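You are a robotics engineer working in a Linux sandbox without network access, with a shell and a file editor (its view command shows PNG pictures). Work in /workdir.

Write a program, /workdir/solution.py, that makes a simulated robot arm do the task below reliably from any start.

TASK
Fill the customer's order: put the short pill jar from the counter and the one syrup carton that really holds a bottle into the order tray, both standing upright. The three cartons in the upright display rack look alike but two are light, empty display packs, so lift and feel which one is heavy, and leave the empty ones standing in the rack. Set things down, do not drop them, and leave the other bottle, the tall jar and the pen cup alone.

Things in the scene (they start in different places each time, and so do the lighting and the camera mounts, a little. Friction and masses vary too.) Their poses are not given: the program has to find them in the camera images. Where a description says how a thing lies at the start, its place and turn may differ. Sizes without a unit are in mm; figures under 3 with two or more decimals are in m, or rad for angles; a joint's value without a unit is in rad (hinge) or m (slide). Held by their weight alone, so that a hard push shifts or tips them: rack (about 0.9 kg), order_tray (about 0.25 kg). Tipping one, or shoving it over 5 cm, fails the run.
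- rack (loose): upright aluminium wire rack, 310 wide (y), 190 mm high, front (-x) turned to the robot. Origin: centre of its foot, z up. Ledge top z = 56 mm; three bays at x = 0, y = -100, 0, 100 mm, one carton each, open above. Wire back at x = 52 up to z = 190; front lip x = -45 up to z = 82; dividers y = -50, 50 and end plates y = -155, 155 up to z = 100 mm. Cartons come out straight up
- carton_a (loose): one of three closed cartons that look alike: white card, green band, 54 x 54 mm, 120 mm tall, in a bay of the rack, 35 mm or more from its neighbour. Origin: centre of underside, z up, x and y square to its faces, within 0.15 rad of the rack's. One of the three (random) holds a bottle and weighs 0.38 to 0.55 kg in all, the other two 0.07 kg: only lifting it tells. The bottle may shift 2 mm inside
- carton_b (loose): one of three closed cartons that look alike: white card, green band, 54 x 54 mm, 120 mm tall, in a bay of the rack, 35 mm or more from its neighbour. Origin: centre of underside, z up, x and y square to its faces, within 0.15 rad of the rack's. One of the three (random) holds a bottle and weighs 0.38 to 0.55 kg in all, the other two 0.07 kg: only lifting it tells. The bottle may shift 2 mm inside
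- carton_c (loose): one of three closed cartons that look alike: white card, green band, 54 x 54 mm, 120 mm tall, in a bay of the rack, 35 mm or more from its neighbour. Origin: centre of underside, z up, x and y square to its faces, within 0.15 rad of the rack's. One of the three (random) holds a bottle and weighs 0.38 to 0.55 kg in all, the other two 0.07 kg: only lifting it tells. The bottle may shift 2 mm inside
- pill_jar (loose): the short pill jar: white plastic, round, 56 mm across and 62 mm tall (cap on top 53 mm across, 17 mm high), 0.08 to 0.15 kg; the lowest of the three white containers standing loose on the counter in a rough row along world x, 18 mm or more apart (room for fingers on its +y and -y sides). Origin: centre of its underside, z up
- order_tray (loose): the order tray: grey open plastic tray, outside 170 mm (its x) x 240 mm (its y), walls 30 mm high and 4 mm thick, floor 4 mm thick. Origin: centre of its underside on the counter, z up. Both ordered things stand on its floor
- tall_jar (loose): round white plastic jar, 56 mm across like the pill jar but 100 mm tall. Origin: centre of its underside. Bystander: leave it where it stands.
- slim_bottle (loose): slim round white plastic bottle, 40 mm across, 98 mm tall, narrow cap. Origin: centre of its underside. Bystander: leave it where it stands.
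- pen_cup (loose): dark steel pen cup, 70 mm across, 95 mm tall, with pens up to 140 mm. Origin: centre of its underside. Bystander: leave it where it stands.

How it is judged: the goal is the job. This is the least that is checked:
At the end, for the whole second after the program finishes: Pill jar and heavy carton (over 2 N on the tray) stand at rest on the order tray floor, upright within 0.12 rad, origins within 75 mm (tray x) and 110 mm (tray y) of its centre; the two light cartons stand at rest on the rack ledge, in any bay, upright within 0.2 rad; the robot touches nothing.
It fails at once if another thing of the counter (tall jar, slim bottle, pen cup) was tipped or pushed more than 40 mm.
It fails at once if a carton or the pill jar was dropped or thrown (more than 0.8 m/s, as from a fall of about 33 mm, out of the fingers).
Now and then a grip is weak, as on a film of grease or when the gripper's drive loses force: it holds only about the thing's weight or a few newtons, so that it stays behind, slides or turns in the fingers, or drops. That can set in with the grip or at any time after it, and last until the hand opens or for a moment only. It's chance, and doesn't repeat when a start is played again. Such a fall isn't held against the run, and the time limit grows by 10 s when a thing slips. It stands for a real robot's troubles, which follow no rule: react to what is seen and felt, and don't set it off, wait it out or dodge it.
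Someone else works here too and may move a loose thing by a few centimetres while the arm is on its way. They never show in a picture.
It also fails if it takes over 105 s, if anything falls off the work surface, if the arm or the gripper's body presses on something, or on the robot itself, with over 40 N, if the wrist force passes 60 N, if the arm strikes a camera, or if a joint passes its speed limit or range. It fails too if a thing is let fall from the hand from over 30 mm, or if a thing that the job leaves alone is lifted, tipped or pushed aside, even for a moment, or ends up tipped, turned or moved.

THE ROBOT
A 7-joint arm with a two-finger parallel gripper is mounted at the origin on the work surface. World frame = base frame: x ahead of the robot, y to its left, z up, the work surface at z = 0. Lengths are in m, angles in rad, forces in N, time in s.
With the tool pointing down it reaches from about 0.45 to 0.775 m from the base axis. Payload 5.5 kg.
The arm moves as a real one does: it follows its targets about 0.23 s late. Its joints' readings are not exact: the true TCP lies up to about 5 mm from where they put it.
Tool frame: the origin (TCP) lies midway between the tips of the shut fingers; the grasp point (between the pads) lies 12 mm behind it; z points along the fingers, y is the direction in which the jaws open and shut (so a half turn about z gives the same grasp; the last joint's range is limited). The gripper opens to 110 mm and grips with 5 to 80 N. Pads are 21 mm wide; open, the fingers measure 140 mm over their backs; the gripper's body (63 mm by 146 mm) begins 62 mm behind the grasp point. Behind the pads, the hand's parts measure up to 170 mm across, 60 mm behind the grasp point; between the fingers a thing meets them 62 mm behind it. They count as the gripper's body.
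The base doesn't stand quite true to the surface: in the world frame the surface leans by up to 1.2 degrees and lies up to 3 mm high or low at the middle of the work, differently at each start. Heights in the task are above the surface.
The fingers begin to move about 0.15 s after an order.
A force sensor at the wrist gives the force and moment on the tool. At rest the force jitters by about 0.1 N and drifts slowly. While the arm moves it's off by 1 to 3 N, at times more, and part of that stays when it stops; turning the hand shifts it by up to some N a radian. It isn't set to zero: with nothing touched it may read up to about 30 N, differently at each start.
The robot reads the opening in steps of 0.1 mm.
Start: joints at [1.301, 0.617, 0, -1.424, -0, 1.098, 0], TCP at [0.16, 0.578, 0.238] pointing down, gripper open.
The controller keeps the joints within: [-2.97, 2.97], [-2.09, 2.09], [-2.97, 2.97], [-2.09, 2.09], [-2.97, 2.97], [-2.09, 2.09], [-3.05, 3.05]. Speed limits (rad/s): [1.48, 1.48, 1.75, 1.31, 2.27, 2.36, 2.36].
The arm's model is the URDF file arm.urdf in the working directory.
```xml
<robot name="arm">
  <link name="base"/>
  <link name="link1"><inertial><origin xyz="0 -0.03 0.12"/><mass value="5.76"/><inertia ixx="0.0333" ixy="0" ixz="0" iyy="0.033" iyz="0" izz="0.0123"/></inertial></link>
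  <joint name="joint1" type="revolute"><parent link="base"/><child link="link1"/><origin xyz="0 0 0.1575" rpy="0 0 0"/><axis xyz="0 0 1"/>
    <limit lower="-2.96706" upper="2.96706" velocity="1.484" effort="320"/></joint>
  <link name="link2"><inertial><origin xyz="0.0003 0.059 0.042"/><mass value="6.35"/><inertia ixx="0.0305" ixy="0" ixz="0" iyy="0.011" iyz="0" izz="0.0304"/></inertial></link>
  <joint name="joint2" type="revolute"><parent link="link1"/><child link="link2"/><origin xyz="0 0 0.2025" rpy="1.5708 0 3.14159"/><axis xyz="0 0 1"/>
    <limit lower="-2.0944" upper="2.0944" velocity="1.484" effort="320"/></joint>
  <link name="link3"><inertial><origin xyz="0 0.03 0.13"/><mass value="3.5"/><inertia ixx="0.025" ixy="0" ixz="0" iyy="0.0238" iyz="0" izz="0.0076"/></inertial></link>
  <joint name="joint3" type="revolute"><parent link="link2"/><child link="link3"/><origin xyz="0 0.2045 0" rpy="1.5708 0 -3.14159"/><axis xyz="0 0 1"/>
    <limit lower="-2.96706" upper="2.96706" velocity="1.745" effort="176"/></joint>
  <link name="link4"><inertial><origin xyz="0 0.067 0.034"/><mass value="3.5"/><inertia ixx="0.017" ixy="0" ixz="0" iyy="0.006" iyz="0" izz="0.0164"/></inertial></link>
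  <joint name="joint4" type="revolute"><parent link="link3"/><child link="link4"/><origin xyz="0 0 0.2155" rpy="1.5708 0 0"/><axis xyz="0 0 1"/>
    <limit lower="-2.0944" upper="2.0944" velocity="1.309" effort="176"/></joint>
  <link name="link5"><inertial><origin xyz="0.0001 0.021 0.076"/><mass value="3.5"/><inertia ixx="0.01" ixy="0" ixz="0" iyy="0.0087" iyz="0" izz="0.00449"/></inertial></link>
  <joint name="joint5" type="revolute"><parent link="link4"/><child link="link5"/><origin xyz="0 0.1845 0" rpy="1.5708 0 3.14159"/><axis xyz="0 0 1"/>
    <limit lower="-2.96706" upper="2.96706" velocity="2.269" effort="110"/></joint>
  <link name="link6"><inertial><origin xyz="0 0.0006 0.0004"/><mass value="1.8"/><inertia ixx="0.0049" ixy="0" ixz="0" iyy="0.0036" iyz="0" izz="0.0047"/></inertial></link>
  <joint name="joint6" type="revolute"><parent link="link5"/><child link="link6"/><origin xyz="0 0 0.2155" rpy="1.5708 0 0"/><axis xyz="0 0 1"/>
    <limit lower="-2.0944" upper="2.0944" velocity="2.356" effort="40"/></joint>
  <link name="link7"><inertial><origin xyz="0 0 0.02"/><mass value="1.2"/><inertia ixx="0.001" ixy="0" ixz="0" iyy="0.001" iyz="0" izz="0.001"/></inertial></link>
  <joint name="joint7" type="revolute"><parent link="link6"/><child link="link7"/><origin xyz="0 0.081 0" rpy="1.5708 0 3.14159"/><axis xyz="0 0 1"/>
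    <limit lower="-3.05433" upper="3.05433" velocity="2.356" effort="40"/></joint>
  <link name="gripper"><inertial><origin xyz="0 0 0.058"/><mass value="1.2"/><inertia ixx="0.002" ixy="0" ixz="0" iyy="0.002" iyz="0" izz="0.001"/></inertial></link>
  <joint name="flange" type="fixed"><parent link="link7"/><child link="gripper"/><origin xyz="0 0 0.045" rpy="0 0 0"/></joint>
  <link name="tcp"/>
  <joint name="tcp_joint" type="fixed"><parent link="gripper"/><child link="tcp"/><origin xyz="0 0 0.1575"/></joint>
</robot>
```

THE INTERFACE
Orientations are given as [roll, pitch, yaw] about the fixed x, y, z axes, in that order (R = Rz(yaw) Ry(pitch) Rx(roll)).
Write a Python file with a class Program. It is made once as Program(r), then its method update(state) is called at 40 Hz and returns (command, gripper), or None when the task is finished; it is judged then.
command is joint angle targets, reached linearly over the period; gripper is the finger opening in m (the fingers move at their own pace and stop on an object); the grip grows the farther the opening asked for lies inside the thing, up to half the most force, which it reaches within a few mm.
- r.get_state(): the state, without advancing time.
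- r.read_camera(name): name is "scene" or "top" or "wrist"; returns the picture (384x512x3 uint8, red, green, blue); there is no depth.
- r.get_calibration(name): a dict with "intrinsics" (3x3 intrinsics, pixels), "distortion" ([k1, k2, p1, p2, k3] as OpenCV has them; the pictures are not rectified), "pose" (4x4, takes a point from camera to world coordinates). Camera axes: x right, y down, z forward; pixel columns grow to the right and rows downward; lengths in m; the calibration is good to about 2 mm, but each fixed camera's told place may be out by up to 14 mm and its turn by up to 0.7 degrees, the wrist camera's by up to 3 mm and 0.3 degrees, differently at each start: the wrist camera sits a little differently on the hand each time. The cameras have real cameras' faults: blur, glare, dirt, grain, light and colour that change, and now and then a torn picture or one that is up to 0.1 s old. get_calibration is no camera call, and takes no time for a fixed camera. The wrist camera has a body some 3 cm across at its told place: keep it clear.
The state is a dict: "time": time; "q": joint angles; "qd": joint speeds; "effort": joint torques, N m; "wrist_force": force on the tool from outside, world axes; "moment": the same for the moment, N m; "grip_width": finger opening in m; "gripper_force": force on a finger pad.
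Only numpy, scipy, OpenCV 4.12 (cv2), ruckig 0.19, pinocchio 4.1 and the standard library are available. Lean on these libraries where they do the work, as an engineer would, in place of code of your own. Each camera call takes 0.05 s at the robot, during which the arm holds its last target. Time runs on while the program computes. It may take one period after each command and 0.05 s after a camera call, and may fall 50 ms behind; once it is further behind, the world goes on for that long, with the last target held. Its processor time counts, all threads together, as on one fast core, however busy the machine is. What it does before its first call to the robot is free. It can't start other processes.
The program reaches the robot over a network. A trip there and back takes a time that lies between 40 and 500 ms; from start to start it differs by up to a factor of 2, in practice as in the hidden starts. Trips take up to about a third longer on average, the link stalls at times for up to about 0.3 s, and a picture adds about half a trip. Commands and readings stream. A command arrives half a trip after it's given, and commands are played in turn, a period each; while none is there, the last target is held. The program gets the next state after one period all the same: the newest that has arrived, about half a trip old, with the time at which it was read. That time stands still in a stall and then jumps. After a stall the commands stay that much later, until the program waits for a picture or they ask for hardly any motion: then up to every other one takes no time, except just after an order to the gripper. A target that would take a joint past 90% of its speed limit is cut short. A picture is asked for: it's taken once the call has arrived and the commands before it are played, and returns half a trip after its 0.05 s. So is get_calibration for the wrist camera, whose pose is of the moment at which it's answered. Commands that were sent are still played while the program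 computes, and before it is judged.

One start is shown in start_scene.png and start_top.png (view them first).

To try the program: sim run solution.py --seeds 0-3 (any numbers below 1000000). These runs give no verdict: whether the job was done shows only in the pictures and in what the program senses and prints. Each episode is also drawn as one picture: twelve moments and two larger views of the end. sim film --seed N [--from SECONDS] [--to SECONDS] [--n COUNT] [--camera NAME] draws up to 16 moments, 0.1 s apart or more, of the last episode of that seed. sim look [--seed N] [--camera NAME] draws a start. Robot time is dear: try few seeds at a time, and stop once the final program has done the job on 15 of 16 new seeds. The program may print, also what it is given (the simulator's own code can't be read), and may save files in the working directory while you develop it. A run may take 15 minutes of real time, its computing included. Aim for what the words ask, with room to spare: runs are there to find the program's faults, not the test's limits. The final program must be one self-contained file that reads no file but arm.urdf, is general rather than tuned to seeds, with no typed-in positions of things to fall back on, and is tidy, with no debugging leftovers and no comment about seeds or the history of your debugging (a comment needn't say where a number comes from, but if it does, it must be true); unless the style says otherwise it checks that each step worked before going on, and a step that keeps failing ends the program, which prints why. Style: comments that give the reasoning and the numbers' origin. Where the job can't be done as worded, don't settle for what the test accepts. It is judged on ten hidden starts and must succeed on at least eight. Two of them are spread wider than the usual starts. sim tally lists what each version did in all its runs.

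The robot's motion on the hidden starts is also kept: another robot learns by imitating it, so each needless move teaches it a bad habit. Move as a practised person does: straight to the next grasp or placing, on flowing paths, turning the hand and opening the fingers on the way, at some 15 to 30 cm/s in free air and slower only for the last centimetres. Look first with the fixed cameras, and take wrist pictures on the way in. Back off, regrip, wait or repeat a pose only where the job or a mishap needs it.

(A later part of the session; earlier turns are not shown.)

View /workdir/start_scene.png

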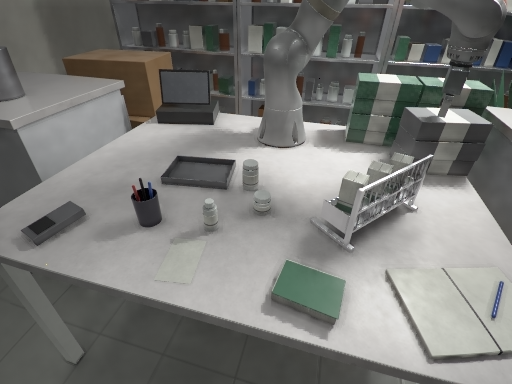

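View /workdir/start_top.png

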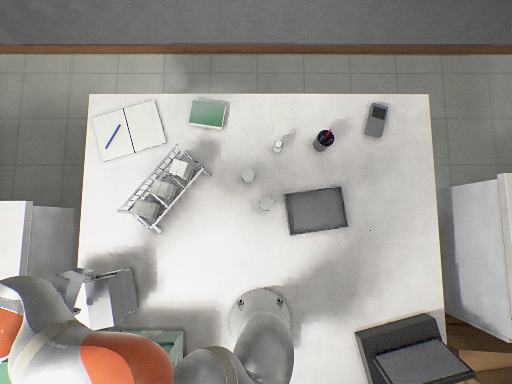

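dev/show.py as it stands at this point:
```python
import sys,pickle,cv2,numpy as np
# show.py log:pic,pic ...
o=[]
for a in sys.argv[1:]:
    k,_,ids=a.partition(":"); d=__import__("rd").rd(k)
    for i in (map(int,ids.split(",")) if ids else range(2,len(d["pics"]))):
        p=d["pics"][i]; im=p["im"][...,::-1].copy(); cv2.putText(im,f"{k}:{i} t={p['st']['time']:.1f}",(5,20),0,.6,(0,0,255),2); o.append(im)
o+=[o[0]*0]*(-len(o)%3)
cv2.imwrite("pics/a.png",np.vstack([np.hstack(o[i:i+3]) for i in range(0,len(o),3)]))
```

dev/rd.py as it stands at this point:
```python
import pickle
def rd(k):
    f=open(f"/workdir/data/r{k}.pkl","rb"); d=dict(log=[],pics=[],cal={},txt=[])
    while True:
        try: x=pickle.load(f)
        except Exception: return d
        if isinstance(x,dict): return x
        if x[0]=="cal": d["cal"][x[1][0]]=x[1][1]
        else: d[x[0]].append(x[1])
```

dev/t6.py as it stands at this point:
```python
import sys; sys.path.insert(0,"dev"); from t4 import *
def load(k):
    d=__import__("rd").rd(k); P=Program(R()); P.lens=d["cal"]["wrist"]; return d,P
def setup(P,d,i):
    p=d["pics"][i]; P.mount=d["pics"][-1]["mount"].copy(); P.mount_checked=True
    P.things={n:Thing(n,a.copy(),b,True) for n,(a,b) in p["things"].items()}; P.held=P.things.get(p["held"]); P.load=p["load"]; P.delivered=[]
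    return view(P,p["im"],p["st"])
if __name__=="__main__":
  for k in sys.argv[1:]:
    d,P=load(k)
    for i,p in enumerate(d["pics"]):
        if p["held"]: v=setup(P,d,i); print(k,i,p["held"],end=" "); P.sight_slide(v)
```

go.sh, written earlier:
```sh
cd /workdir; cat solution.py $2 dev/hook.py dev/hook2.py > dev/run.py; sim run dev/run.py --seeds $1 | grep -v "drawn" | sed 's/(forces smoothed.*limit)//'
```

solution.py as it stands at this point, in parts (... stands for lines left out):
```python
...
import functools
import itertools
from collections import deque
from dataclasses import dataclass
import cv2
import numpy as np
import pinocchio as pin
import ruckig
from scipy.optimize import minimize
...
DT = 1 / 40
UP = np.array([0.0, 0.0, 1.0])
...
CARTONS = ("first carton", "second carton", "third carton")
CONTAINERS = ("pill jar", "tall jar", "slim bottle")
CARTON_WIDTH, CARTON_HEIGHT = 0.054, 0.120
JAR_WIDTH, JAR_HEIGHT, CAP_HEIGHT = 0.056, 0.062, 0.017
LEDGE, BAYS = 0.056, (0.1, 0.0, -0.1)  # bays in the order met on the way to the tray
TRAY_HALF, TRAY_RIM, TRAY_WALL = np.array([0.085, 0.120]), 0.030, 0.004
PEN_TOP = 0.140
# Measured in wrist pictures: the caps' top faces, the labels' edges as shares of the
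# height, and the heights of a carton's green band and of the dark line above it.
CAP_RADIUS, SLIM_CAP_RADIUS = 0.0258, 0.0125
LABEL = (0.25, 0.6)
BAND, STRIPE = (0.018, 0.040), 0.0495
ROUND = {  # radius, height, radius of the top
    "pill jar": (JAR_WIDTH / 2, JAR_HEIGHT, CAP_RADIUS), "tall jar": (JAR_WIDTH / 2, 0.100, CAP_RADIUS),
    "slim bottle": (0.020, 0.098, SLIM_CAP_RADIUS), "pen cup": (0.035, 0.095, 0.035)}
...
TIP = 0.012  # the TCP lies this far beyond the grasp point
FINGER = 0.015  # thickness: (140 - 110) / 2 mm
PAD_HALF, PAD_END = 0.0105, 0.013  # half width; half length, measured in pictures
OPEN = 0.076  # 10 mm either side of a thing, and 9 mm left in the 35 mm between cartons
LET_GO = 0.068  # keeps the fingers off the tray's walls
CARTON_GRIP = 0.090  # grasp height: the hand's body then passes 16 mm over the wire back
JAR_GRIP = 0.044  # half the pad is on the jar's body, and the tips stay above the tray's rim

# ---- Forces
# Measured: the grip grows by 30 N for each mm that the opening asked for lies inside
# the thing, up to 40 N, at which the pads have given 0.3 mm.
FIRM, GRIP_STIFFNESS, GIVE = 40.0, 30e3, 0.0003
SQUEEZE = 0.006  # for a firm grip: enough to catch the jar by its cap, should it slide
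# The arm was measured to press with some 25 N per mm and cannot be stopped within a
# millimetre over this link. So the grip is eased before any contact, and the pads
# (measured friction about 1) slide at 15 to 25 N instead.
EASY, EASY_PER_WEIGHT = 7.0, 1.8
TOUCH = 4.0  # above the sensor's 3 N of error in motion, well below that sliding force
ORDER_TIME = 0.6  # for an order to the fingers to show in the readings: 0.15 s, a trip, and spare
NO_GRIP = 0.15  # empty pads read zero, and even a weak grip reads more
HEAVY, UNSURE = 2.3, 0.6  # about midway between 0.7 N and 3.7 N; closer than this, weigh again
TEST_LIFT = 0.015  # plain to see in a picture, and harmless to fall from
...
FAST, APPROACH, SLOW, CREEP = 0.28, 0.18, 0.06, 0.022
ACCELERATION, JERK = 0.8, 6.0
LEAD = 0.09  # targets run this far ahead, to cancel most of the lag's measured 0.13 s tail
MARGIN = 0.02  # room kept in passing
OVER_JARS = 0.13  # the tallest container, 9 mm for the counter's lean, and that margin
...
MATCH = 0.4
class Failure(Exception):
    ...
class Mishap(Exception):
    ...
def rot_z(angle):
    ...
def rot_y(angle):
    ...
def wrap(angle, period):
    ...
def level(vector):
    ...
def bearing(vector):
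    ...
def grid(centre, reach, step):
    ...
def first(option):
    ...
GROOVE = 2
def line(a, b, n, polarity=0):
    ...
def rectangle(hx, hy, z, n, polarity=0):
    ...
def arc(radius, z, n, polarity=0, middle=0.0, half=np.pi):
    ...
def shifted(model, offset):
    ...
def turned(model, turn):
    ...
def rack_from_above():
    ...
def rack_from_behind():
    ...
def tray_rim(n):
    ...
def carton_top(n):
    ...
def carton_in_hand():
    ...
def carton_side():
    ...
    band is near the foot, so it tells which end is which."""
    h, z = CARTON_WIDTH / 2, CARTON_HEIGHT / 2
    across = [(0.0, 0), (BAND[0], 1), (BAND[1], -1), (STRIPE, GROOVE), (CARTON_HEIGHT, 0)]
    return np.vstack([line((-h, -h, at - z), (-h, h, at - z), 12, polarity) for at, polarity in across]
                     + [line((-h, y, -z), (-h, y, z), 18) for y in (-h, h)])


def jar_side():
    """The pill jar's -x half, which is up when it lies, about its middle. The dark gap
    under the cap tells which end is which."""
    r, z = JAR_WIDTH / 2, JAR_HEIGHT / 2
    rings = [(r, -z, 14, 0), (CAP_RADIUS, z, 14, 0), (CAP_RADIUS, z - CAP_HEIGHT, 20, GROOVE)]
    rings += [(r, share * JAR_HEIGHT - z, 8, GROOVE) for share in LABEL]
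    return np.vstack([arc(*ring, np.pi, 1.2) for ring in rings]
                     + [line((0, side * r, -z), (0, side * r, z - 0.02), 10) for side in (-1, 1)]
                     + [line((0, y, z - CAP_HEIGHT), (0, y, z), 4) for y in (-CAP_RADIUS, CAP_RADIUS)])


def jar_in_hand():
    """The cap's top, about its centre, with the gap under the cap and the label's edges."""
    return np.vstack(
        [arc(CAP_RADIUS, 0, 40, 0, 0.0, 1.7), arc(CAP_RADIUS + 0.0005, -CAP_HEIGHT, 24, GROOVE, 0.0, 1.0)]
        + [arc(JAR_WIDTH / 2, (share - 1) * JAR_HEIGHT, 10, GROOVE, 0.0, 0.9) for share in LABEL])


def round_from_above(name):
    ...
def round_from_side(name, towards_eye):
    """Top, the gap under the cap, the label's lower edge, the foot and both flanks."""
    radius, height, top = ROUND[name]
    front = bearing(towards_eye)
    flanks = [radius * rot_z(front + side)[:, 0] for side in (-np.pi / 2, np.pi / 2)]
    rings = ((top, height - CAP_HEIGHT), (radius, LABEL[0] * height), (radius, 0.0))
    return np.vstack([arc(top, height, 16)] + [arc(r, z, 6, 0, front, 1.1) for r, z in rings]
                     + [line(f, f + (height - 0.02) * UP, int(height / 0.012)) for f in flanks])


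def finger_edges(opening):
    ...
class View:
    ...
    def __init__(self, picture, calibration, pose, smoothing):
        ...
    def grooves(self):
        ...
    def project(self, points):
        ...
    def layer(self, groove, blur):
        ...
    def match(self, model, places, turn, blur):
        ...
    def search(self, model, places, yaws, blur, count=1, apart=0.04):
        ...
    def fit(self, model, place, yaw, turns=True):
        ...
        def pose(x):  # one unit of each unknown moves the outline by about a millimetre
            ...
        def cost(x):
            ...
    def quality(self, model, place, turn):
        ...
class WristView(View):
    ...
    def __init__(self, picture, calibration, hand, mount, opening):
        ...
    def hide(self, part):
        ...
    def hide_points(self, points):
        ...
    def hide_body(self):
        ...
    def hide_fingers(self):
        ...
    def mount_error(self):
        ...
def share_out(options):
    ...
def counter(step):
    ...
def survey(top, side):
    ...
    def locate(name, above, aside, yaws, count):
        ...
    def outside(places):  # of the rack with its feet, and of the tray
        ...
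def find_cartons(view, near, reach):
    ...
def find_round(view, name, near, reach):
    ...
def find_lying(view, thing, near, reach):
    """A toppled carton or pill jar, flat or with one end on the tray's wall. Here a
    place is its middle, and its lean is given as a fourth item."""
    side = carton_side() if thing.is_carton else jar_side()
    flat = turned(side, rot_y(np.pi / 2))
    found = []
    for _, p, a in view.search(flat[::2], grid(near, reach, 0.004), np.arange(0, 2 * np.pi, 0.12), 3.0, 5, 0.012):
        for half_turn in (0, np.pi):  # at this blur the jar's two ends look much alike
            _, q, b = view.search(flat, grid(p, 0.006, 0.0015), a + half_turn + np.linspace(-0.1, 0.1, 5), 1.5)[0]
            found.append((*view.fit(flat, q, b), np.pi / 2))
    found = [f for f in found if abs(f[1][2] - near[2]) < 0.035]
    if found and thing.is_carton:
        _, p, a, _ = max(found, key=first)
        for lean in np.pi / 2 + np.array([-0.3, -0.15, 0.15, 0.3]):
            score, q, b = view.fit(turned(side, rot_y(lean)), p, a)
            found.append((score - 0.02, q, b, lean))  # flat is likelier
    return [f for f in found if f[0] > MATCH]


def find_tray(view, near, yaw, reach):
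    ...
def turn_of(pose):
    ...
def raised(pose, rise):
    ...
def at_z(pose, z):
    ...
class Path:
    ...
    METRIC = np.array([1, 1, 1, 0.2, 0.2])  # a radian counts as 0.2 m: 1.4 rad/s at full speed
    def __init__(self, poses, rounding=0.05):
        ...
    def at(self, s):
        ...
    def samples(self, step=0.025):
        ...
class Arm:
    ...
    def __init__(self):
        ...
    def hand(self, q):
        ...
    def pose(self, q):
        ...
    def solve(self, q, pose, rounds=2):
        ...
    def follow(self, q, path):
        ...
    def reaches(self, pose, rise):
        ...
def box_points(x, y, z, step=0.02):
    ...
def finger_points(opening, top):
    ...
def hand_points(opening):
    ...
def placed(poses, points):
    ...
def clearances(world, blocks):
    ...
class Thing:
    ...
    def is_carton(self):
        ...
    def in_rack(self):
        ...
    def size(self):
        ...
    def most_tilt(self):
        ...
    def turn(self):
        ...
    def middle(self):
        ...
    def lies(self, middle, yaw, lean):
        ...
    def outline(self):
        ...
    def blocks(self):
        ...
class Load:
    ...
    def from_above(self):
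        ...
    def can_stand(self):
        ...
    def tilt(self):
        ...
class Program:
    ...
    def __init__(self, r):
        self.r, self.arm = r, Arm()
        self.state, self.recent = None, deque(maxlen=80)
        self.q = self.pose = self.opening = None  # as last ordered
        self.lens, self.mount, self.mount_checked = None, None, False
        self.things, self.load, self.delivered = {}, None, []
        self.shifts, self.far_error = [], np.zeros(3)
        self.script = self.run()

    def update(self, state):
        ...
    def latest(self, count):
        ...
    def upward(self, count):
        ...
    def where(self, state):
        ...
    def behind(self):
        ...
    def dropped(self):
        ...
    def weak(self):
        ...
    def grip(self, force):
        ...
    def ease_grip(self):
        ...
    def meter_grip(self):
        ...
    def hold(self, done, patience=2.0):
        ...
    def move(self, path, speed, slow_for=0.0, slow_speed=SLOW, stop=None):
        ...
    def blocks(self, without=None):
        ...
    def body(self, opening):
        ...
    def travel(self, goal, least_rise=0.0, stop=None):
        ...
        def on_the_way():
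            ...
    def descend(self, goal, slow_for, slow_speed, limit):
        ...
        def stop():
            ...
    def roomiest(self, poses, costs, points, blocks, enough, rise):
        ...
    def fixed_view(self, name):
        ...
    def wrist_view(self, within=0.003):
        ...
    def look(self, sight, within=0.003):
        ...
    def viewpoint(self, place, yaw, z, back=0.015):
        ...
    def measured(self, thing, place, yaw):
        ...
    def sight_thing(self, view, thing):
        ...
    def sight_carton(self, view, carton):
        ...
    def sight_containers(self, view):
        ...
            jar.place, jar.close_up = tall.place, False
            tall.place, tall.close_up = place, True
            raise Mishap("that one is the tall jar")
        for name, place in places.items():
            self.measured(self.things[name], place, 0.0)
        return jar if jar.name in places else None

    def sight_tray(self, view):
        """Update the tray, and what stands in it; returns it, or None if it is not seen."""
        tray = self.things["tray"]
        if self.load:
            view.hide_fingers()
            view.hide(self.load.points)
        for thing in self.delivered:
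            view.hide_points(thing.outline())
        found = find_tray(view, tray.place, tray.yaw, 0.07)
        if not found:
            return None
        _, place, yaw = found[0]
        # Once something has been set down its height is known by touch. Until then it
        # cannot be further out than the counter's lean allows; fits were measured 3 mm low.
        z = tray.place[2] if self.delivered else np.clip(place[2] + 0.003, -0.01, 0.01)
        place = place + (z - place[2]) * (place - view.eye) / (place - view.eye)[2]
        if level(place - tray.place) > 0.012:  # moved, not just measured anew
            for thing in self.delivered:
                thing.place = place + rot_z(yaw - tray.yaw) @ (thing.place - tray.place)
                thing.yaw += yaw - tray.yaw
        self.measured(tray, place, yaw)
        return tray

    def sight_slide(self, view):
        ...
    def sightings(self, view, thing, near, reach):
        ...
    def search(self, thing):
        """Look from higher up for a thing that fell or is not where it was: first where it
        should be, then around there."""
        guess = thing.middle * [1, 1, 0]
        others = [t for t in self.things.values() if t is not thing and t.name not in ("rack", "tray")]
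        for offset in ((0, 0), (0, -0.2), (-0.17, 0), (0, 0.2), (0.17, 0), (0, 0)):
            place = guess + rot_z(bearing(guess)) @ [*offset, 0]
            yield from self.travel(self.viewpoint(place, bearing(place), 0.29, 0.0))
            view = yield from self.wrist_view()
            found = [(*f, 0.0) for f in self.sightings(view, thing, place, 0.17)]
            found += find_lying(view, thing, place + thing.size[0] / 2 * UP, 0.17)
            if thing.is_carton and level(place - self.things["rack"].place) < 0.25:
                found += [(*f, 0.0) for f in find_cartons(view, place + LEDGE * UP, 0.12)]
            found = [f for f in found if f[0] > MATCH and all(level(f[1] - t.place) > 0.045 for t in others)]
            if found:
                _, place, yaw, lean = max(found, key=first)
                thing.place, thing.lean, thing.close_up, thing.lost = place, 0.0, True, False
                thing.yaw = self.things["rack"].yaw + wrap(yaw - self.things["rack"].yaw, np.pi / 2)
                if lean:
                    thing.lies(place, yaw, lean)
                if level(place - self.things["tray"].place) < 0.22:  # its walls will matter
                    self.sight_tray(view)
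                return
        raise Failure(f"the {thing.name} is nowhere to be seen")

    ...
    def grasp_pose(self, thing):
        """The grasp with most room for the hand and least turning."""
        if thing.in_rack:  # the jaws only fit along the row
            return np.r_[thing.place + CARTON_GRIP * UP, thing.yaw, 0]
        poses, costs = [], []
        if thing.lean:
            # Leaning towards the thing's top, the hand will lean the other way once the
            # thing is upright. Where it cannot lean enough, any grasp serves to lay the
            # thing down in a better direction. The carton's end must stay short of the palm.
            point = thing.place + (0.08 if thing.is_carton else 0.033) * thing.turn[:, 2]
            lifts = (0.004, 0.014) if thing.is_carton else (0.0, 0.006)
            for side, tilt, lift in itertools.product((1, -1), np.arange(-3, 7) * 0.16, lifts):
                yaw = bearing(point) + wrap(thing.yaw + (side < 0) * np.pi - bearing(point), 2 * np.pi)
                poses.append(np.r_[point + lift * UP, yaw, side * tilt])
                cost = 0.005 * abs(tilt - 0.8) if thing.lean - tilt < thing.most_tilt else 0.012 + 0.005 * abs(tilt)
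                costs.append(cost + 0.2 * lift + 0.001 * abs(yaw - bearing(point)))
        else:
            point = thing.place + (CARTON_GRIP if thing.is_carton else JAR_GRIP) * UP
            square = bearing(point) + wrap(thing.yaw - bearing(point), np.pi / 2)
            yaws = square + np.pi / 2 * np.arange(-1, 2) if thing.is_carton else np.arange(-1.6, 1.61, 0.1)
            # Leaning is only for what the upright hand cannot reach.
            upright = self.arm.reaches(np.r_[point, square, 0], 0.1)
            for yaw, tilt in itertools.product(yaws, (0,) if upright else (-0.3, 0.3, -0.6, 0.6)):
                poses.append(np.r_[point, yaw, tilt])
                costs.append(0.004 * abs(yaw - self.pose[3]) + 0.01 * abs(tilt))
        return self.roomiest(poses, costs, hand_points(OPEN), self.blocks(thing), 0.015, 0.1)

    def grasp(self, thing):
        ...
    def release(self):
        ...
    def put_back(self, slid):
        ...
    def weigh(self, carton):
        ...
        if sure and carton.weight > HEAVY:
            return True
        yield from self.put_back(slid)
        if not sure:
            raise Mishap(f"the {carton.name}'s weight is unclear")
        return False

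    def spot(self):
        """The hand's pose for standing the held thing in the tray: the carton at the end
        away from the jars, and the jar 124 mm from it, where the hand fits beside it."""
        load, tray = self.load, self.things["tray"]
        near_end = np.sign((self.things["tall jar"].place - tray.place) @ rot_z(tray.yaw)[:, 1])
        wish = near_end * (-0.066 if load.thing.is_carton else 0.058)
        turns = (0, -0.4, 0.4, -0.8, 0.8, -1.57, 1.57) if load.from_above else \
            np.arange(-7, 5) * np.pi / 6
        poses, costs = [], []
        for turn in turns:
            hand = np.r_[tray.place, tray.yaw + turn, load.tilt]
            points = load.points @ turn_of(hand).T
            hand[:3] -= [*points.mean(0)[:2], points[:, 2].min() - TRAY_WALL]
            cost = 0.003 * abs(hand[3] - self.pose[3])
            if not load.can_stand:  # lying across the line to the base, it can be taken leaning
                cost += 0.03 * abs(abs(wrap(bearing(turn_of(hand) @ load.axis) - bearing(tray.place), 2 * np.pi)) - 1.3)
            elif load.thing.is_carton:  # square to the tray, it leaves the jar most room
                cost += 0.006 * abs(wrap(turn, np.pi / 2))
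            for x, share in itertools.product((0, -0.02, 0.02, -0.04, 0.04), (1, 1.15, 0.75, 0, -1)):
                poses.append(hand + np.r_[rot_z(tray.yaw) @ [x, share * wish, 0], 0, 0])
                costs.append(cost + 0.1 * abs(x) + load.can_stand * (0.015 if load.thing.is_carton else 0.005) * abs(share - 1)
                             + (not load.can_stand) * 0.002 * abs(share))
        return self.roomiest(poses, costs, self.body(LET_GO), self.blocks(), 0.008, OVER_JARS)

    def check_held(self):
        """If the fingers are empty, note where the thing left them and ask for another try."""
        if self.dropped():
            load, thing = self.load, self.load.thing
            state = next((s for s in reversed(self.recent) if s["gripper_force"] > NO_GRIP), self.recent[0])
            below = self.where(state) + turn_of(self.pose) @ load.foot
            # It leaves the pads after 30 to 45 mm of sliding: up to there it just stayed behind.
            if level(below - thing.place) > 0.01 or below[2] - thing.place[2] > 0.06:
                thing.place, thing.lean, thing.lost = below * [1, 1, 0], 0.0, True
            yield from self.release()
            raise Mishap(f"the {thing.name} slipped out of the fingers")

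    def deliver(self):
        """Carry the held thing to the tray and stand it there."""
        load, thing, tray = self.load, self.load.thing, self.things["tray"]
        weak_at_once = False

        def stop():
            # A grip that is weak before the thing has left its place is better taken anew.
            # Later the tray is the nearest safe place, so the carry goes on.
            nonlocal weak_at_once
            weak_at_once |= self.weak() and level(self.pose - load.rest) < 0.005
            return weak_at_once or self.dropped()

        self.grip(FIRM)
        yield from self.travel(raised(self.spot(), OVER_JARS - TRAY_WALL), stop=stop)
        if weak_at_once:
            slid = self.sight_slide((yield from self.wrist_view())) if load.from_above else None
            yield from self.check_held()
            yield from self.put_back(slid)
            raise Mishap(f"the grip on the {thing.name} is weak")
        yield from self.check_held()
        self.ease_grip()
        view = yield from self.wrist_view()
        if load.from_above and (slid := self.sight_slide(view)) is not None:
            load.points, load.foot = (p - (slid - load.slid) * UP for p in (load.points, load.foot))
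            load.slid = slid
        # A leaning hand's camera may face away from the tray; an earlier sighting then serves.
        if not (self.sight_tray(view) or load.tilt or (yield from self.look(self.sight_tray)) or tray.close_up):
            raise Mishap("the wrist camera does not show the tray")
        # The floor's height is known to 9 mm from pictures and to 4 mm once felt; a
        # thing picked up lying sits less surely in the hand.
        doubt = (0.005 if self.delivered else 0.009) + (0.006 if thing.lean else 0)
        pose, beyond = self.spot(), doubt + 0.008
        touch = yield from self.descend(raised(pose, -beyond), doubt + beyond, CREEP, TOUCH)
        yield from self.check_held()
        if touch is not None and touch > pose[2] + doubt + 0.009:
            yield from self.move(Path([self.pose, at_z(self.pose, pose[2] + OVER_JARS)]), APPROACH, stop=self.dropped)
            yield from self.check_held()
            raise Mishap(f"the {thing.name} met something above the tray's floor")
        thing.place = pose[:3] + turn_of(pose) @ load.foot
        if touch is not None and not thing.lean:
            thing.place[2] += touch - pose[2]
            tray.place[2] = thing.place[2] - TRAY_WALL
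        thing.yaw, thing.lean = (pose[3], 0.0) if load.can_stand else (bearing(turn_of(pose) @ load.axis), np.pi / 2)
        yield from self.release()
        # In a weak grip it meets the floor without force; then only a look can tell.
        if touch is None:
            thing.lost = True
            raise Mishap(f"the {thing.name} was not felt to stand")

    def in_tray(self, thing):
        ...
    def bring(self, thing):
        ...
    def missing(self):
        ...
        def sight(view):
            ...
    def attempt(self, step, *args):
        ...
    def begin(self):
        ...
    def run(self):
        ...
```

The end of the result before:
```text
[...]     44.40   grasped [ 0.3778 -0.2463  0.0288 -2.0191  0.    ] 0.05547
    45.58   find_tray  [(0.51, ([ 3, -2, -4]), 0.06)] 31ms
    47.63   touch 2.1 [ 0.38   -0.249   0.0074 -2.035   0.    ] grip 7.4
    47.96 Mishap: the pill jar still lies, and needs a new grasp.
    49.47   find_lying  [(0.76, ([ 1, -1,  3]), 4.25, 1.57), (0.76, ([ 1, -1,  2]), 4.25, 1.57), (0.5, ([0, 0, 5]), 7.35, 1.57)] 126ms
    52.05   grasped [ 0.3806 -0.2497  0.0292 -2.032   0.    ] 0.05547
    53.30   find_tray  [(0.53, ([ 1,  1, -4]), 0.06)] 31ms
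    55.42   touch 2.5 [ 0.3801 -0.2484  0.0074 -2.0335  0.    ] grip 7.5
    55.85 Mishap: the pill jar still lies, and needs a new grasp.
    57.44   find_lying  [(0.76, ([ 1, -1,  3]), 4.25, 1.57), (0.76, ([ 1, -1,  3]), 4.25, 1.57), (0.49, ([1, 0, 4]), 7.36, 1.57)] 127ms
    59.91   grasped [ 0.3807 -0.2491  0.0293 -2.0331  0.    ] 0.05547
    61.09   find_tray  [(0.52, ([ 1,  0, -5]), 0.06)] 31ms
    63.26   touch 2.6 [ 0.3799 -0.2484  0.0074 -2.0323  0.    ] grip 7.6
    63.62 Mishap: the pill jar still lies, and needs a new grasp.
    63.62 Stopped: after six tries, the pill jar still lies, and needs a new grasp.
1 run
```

```bash
cd /workdir; python3 dev/show.py 17:4,5,6,8,9 18:7,8,9,10
```

View /workdir/pics/a.png

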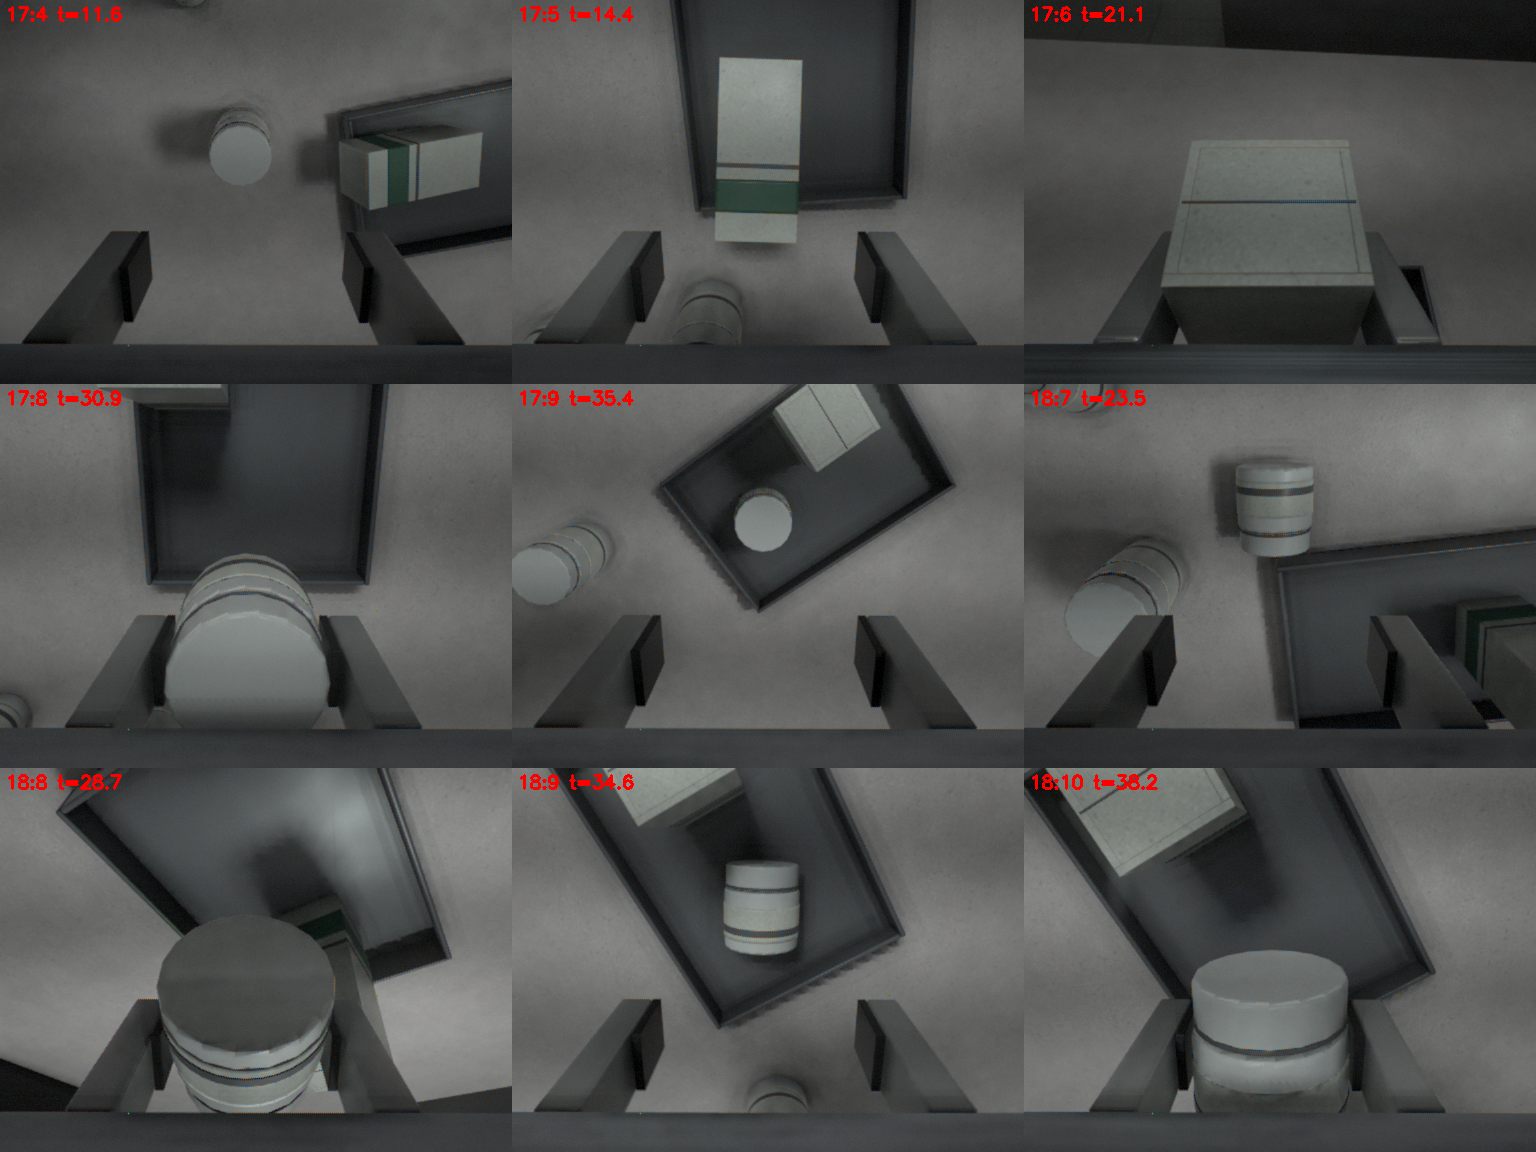

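```bash
cd /workdir; cat > dev/t6.py <<'E'
import sys; sys.path.insert(0,"dev"); sys.path.insert(0,"."); from solution import *; from rd import rd
np.set_printoptions(precision=4,suppress=True,linewidth=150)
A=Arm()
def wv(d,i,fingers=True):
    p=d["pics"][i]; v=WristView(p["im"],d["cal"]["wrist"],A.hand(p["st"]["q"]),d["pics"][-1]["mount"],p["st"]["grip_width"]); v.hide_body()
    if fingers: v.hide_fingers()
    return v
E
cat > dev/t11.py <<'E'
import sys; sys.path.insert(0,"dev"); from t6 import *
d=rd(18); o=[]
for i in (9,11,13):
    v=wv(d,i); pl,yaw=d["pics"][i+1]["things"]["pill jar"]; t=Thing("pill jar",pl,yaw,np.pi/2)
    Aa,Z=np.meshgrid(np.pi+np.linspace(-1.2,1.2,300),np.arange(.07,-.008,-.0001))
    u=v.project(pl+np.stack([.028*np.cos(Aa),.028*np.sin(Aa),Z],-1)@t.turn.T).astype(np.float32); g=cv2.remap(d["pics"][i]["im"],u[...,0],u[...,1],cv2.INTER_CUBIC)[...,::-1].copy()
    for z in range(0,70,5): cv2.putText(g,"-%d"%z,(0,int((70-z)*10)+4),0,.4,(0,0,255))
    o.append(g)
cv2.imwrite("pics/a.png",np.hstack(o))
E
python3 dev/t11.py
```

View /workdir/pics/a.png

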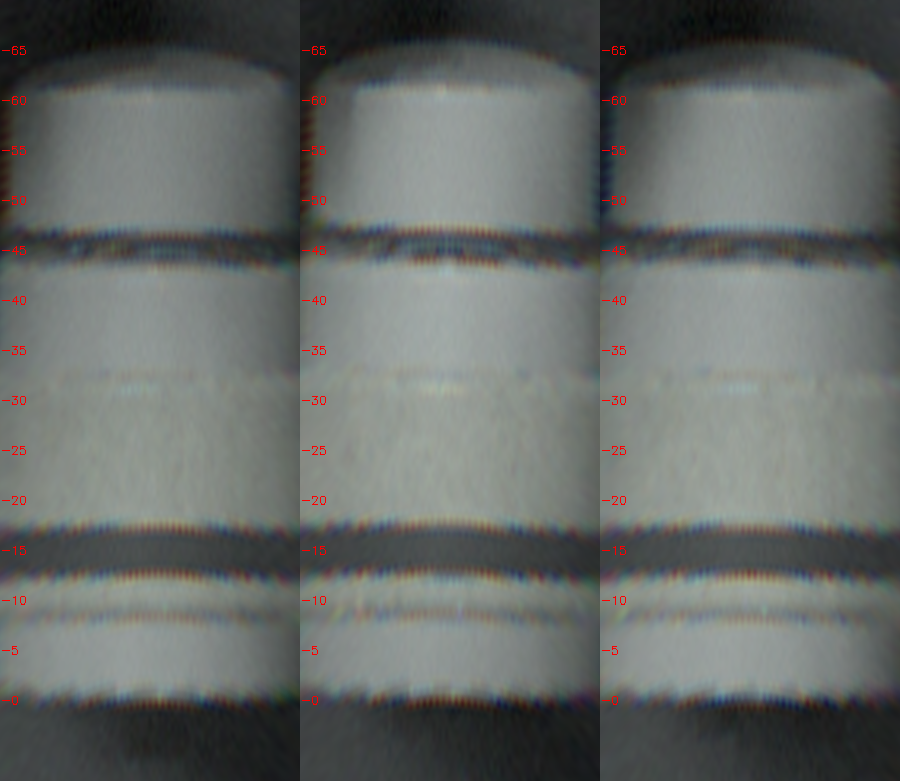

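```bash
cd /workdir; python3 - <<'E'
s=open("solution.py").read()
def rep(a,b):
    global s
    assert s.count(a)==1,a
    s=s.replace(a,b)
a=s.index("def jar_side"); b=s.index("def jar_in_hand")
s=s[:a]+'''def jar_side():
    """The pill jar's -x half, which is up when it lies, about its middle. The ends differ
    only a little, so every ring measured in pictures is used: the label's two edges, the
    dark stripe on it, and the narrower gap under the cap."""
    r, cap, z = JAR_WIDTH / 2, CAP_RADIUS + 0.0005, JAR_HEIGHT / 2
    rings = [(r, 0.0, 0), (r, 0.0083, 0), (r, 0.0123, -1), (r, 0.0173, 1), (r, 0.032, 0),
             (cap, 0.0435, -1), (cap, 0.0468, 1), (CAP_RADIUS, JAR_HEIGHT, 0)]
    flanks = [(r, 0.002, 0.040, 10), (cap, 0.047, 0.061, 6)]
    return np.vstack([arc(radius, at - z, 12, polarity, np.pi, 1.1) for radius, at, polarity in rings]
                     + [line((0, side * y, low - z), (0, side * y, high - z), n)
                        for y, low, high, n in flanks for side in (-1, 1)])


'''+s[b:]
rep("the labels' edges as shares of the\n# height,","the labels' dark rings as shares of the\n# height,")
rep("with the gap under the cap and the label's edges.","with the gap under the cap and the label's rings.")
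rep("the label's lower edge, the foot","the label's stripe, the foot")
a=s.index("    for _, p, a in view.search(flat[::2]"); b=s.index("    if found and thing.is_carton:")
s=s[:a]+'''    for _, p, a in view.search(flat[::2], grid(near, reach, 0.004), np.arange(0, 2 * np.pi, 0.12), 3.0, 4, 0.012):
        ray = (p - view.eye) / (p - view.eye)[2]
        places = np.vstack([grid(p + dz * ray, 0.006, 0.0012) for dz in (-0.01, 0, 0.01)])
        for half_turn in (0, np.pi):  # at the first search's blur the jar's two ends look alike
            _, q, b = view.search(flat, places, a + half_turn + np.linspace(-0.1, 0.1, 5), 1.0)[0]
            found.append((*view.fit(flat, q, b), np.pi / 2))
    found = [f for f in found if abs(f[1][2] - near[2]) < 0.035]
'''+s[b:]
rep('''                if level(place - self.things["tray"].place) < 0.22:  # its walls will matter
                    self.sight_tray(view)
                return
''','''                # The fall may have pushed the tray, and a leaning hand cannot look at it later.
                tray = self.things["tray"]
                if lean or level(place - tray.place) < 0.2:
                    yield from self.travel(self.viewpoint(tray.place, tray.yaw, 0.27))
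                    yield from self.look(lambda view: self.sight_tray(view, thing))
                return
''')
rep("    def sight_tray(self, view):","    def sight_tray(self, view, *in_the_way):")
rep('''        for thing in self.delivered:
            view.hide_points''','''        for thing in (*self.delivered, *in_the_way):
            view.hide_points''')
rep("z = tray.place[2] if self.delivered else","z = tray.place[2] if self.floor_felt else")
rep("(0.005 if self.delivered else 0.009)","(0.005 if self.floor_felt else 0.009)")
rep("            tray.place[2] = thing.place[2] - TRAY_WALL\n","            tray.place[2], self.floor_felt = thing.place[2] - TRAY_WALL, True\n")
rep("self.things, self.load, self.delivered = {}, None, []","self.things, self.load, self.delivered, self.floor_felt = {}, None, [], False")
rep("        if not (self.sight_tray(view) or load.tilt or (yield from self.look(self.sight_tray)) or tray.close_up):",
    "        if load.from_above and not (self.sight_tray(view) or (yield from self.look(self.sight_tray)) or tray.close_up):")
a=s.index("        view = yield from self.wrist_view()\n        if load.from_above and (slid"); b=s.index("        # The floor's height is known")
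s=s[:a]+'''        if load.from_above or not tray.close_up:  # a leaning hand's camera faces away
            view = yield from self.wrist_view()
            if load.from_above and (slid := self.sight_slide(view)) is not None and slid > 0.002:
                load.points, load.foot = (p - (slid - load.slid) * UP for p in (load.points, load.foot))
                load.slid = slid
            if not (self.sight_tray(view) or (yield from self.look(self.sight_tray)) or tray.close_up):
                raise Mishap("the wrist camera does not show the tray")
'''+s[b:]
a=s.index("    def spot(self"); b=s.index("    def check_held")
s=s[:a]+'''    def spot(self):
        """The hand's pose for setting the held thing down in the tray: the carton at the
        end away from the jars, and the jar 124 mm from it, where the hand fits between."""
        load, tray, blocks = self.load, self.things["tray"], self.blocks()
        near_end = np.sign((self.things["tall jar"].place - tray.place) @ rot_z(tray.yaw)[:, 1])
        wish = near_end * (-0.066 if load.thing.is_carton else 0.058)
        turns = (0, -0.4, 0.4, -0.8, 0.8, -1.57, 1.57) if load.from_above else np.arange(-7, 5) * np.pi / 6
        # The carton should also leave the jar its place, by standing square and at its end.
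        strict = load.thing.is_carton and load.can_stand
        poses, costs, retakes = [], [], []
        for turn in turns:
            hand = np.r_[tray.place, tray.yaw + turn, load.tilt]
            points = load.points @ turn_of(hand).T
            hand[:3] -= [*points.mean(0)[:2], points[:, 2].min() - TRAY_WALL]
            cost = 0.003 * abs(hand[3] - self.pose[3]) + 0.002 * abs(turn) + strict * 0.006 * abs(wrap(turn, np.pi / 2))
            retake = np.r_[hand[:3], bearing(turn_of(hand) @ load.axis), BEST_LEAN]
            if not (load.can_stand or self.arm.reaches(retake, 0.1)):
                continue
            for x, share in itertools.product((0, -0.02, 0.02, -0.04, 0.04), (1, 1.15, 0.75, 0, -1)):
                shift = np.r_[rot_z(tray.yaw) @ [x, share * wish, 0], 0, 0]
                poses.append(hand + shift)
                retakes.append(retake + shift)
                costs.append(cost + 0.1 * abs(x) + (0.015 if strict else 0.004) * abs(share - 1))
        if not poses:
            raise Mishap("the hand has no room or reach there")
        if not load.can_stand:  # it is laid down to be taken again, so that grasp needs room too
            room = clearances(placed(retakes, hand_points(OPEN)), blocks).min(axis=1)
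            costs = costs - 2 * np.minimum(room, 0.008)
        return self.roomiest(poses, costs, self.body(LET_GO), blocks, 0.008, OVER_JARS)

'''+s[b:]
rep('''                cost = 0.005 * abs(tilt - 0.8) if thing.lean - tilt < thing.most_tilt else 0.012 + 0.005 * abs(tilt)
''','''                stands = thing.lean - tilt < thing.most_tilt
                cost = 0.005 * abs(tilt - BEST_LEAN) if stands else 0.016 + 0.005 * abs(tilt)
''')
rep("\n# ---- Forces","BEST_LEAN = 0.8  # for a lying thing: half of the quarter turn that stands it up\n\n# ---- Forces")
open("solution.py","w").write(s)
E
cat > dev/t12.py <<'E'
import sys; sys.path.insert(0,"dev"); from t6 import *
d=rd(18)
for i,near,reach in ((6,[.5,-.16,.028],.1),(7,[.5,-.16,.028],.04),(9,[.379,-.244,.032],.04),(11,[.379,-.244,.032],.04)):
    f=find_lying(wv(d,i),Thing("pill jar",0,0),np.array(near),reach); print(i,[(round(x[0],2),x[1].round(3).tolist(),round(float(wrap(x[2],2*np.pi)),2)) for x in sorted(f,key=lambda x:-x[0])])
E
python3 dev/t12.py; bash dev/go.sh 19 dev/d2.py
```

```text
6 [(0.54, [0.503, -0.162, 0.023], 3.1), (0.5, [0.495, -0.163, 0.011], 3.12), (0.46, [0.493, -0.162, 0.004], -0.04), (0.46, [0.492, -0.162, 0.002], -0.04)]
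7 [(0.55, [0.505, -0.163, 0.025], 3.11), (0.55, [0.505, -0.163, 0.024], 3.11), (0.41, [0.505, -0.164, 0.019], -0.05), (0.41, [0.506, -0.164, 0.023], -0.06)]
9 [(0.68, [0.379, -0.245, 0.029], -2.04), (0.44, [0.38, -0.243, 0.028], 1.09), (0.41, [0.391, -0.222, 0.046], -2.05)]
11 [(0.67, [0.379, -0.244, 0.028], -2.03), (0.43, [0.379, -0.243, 0.028], 1.1), (0.4, [0.39, -0.221, 0.045], -2.04)]
seed 19: ran (40.62 s, 1.38 s of it while the program computed)
  peaks : {'wrist_N': 16.37, 'joint_speed': 0.65}
  printed:
    log 19
    3.38   find_cartons  [(0.67, ([-7, -9,  3]), 1.06)] 55ms
    6.19 The first carton weighs 4.3 N.
    9.71   find_tray  [(0.74, ([ -3, -11,  -6]), 0.07)] 28ms
    11.88   touch -2.0 [ 0.3892 -0.3521  0.0739  0.0724  0.    ] grip 7.7
    14.65   find_round pill jar [(0.6, ([1, 2, 1]), 0.0)] 35ms
    14.65   find_round tall jar [] 7ms
    14.65   find_round slim bottle [(0.35, ([4, 3, 5]), 0.0)] 19ms
    16.70   grasped [ 0.6873 -0.1317  0.0448  0.1     0.    ] 0.055340999999999994
    17.47 FORCED DROP [ 0.6584 -0.1409  0.1716  0.0974  0.    ]
    18.70 Mishap: the pill jar slipped out of the fingers.
    20.32   find_round pill jar [(0.44, ([-185,   81,  -15]), 0.0)] 43ms
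    20.32   find_lying  [] 387ms
    22.40   find_round pill jar [] 47ms
    22.40   find_lying  [(0.51, ([-78,  53,  -6]), 5.16, 1.57), (0.51, ([-78,  53,  -6]), 5.16, 1.57)] 393ms
    25.03   find_tray  [(0.76, ([-1, -3, -5]), 0.06)] 27ms
    27.05   find_lying  [(0.55, ([0, 0, 1]), 5.17, 1.57), (0.55, ([0, 0, 1]), 5.17, 1.57)] 111ms
    30.60   grasped [ 0.5369 -0.2867  0.029  -1.1144  0.8   ] 0.05547
    36.73   touch 2.1 [ 0.3829 -0.2256  0.0129 -2.033  -0.7708] grip 8.6
    38.92   find_cartons  [(0.88, ([ 0, -1,  2]), 0.07), (0.88, ([ 0, -1,  2]), 0.07)] 63ms
    38.92   find_round pill jar [(0.79, ([1, 2, 2]), 0.0), (0.79, ([2, 1, 3]), 0.0), (0.51, ([ 0, -9,  0]), 0.0)] 27ms
    38.92 The order is in the tray.
1 run
```

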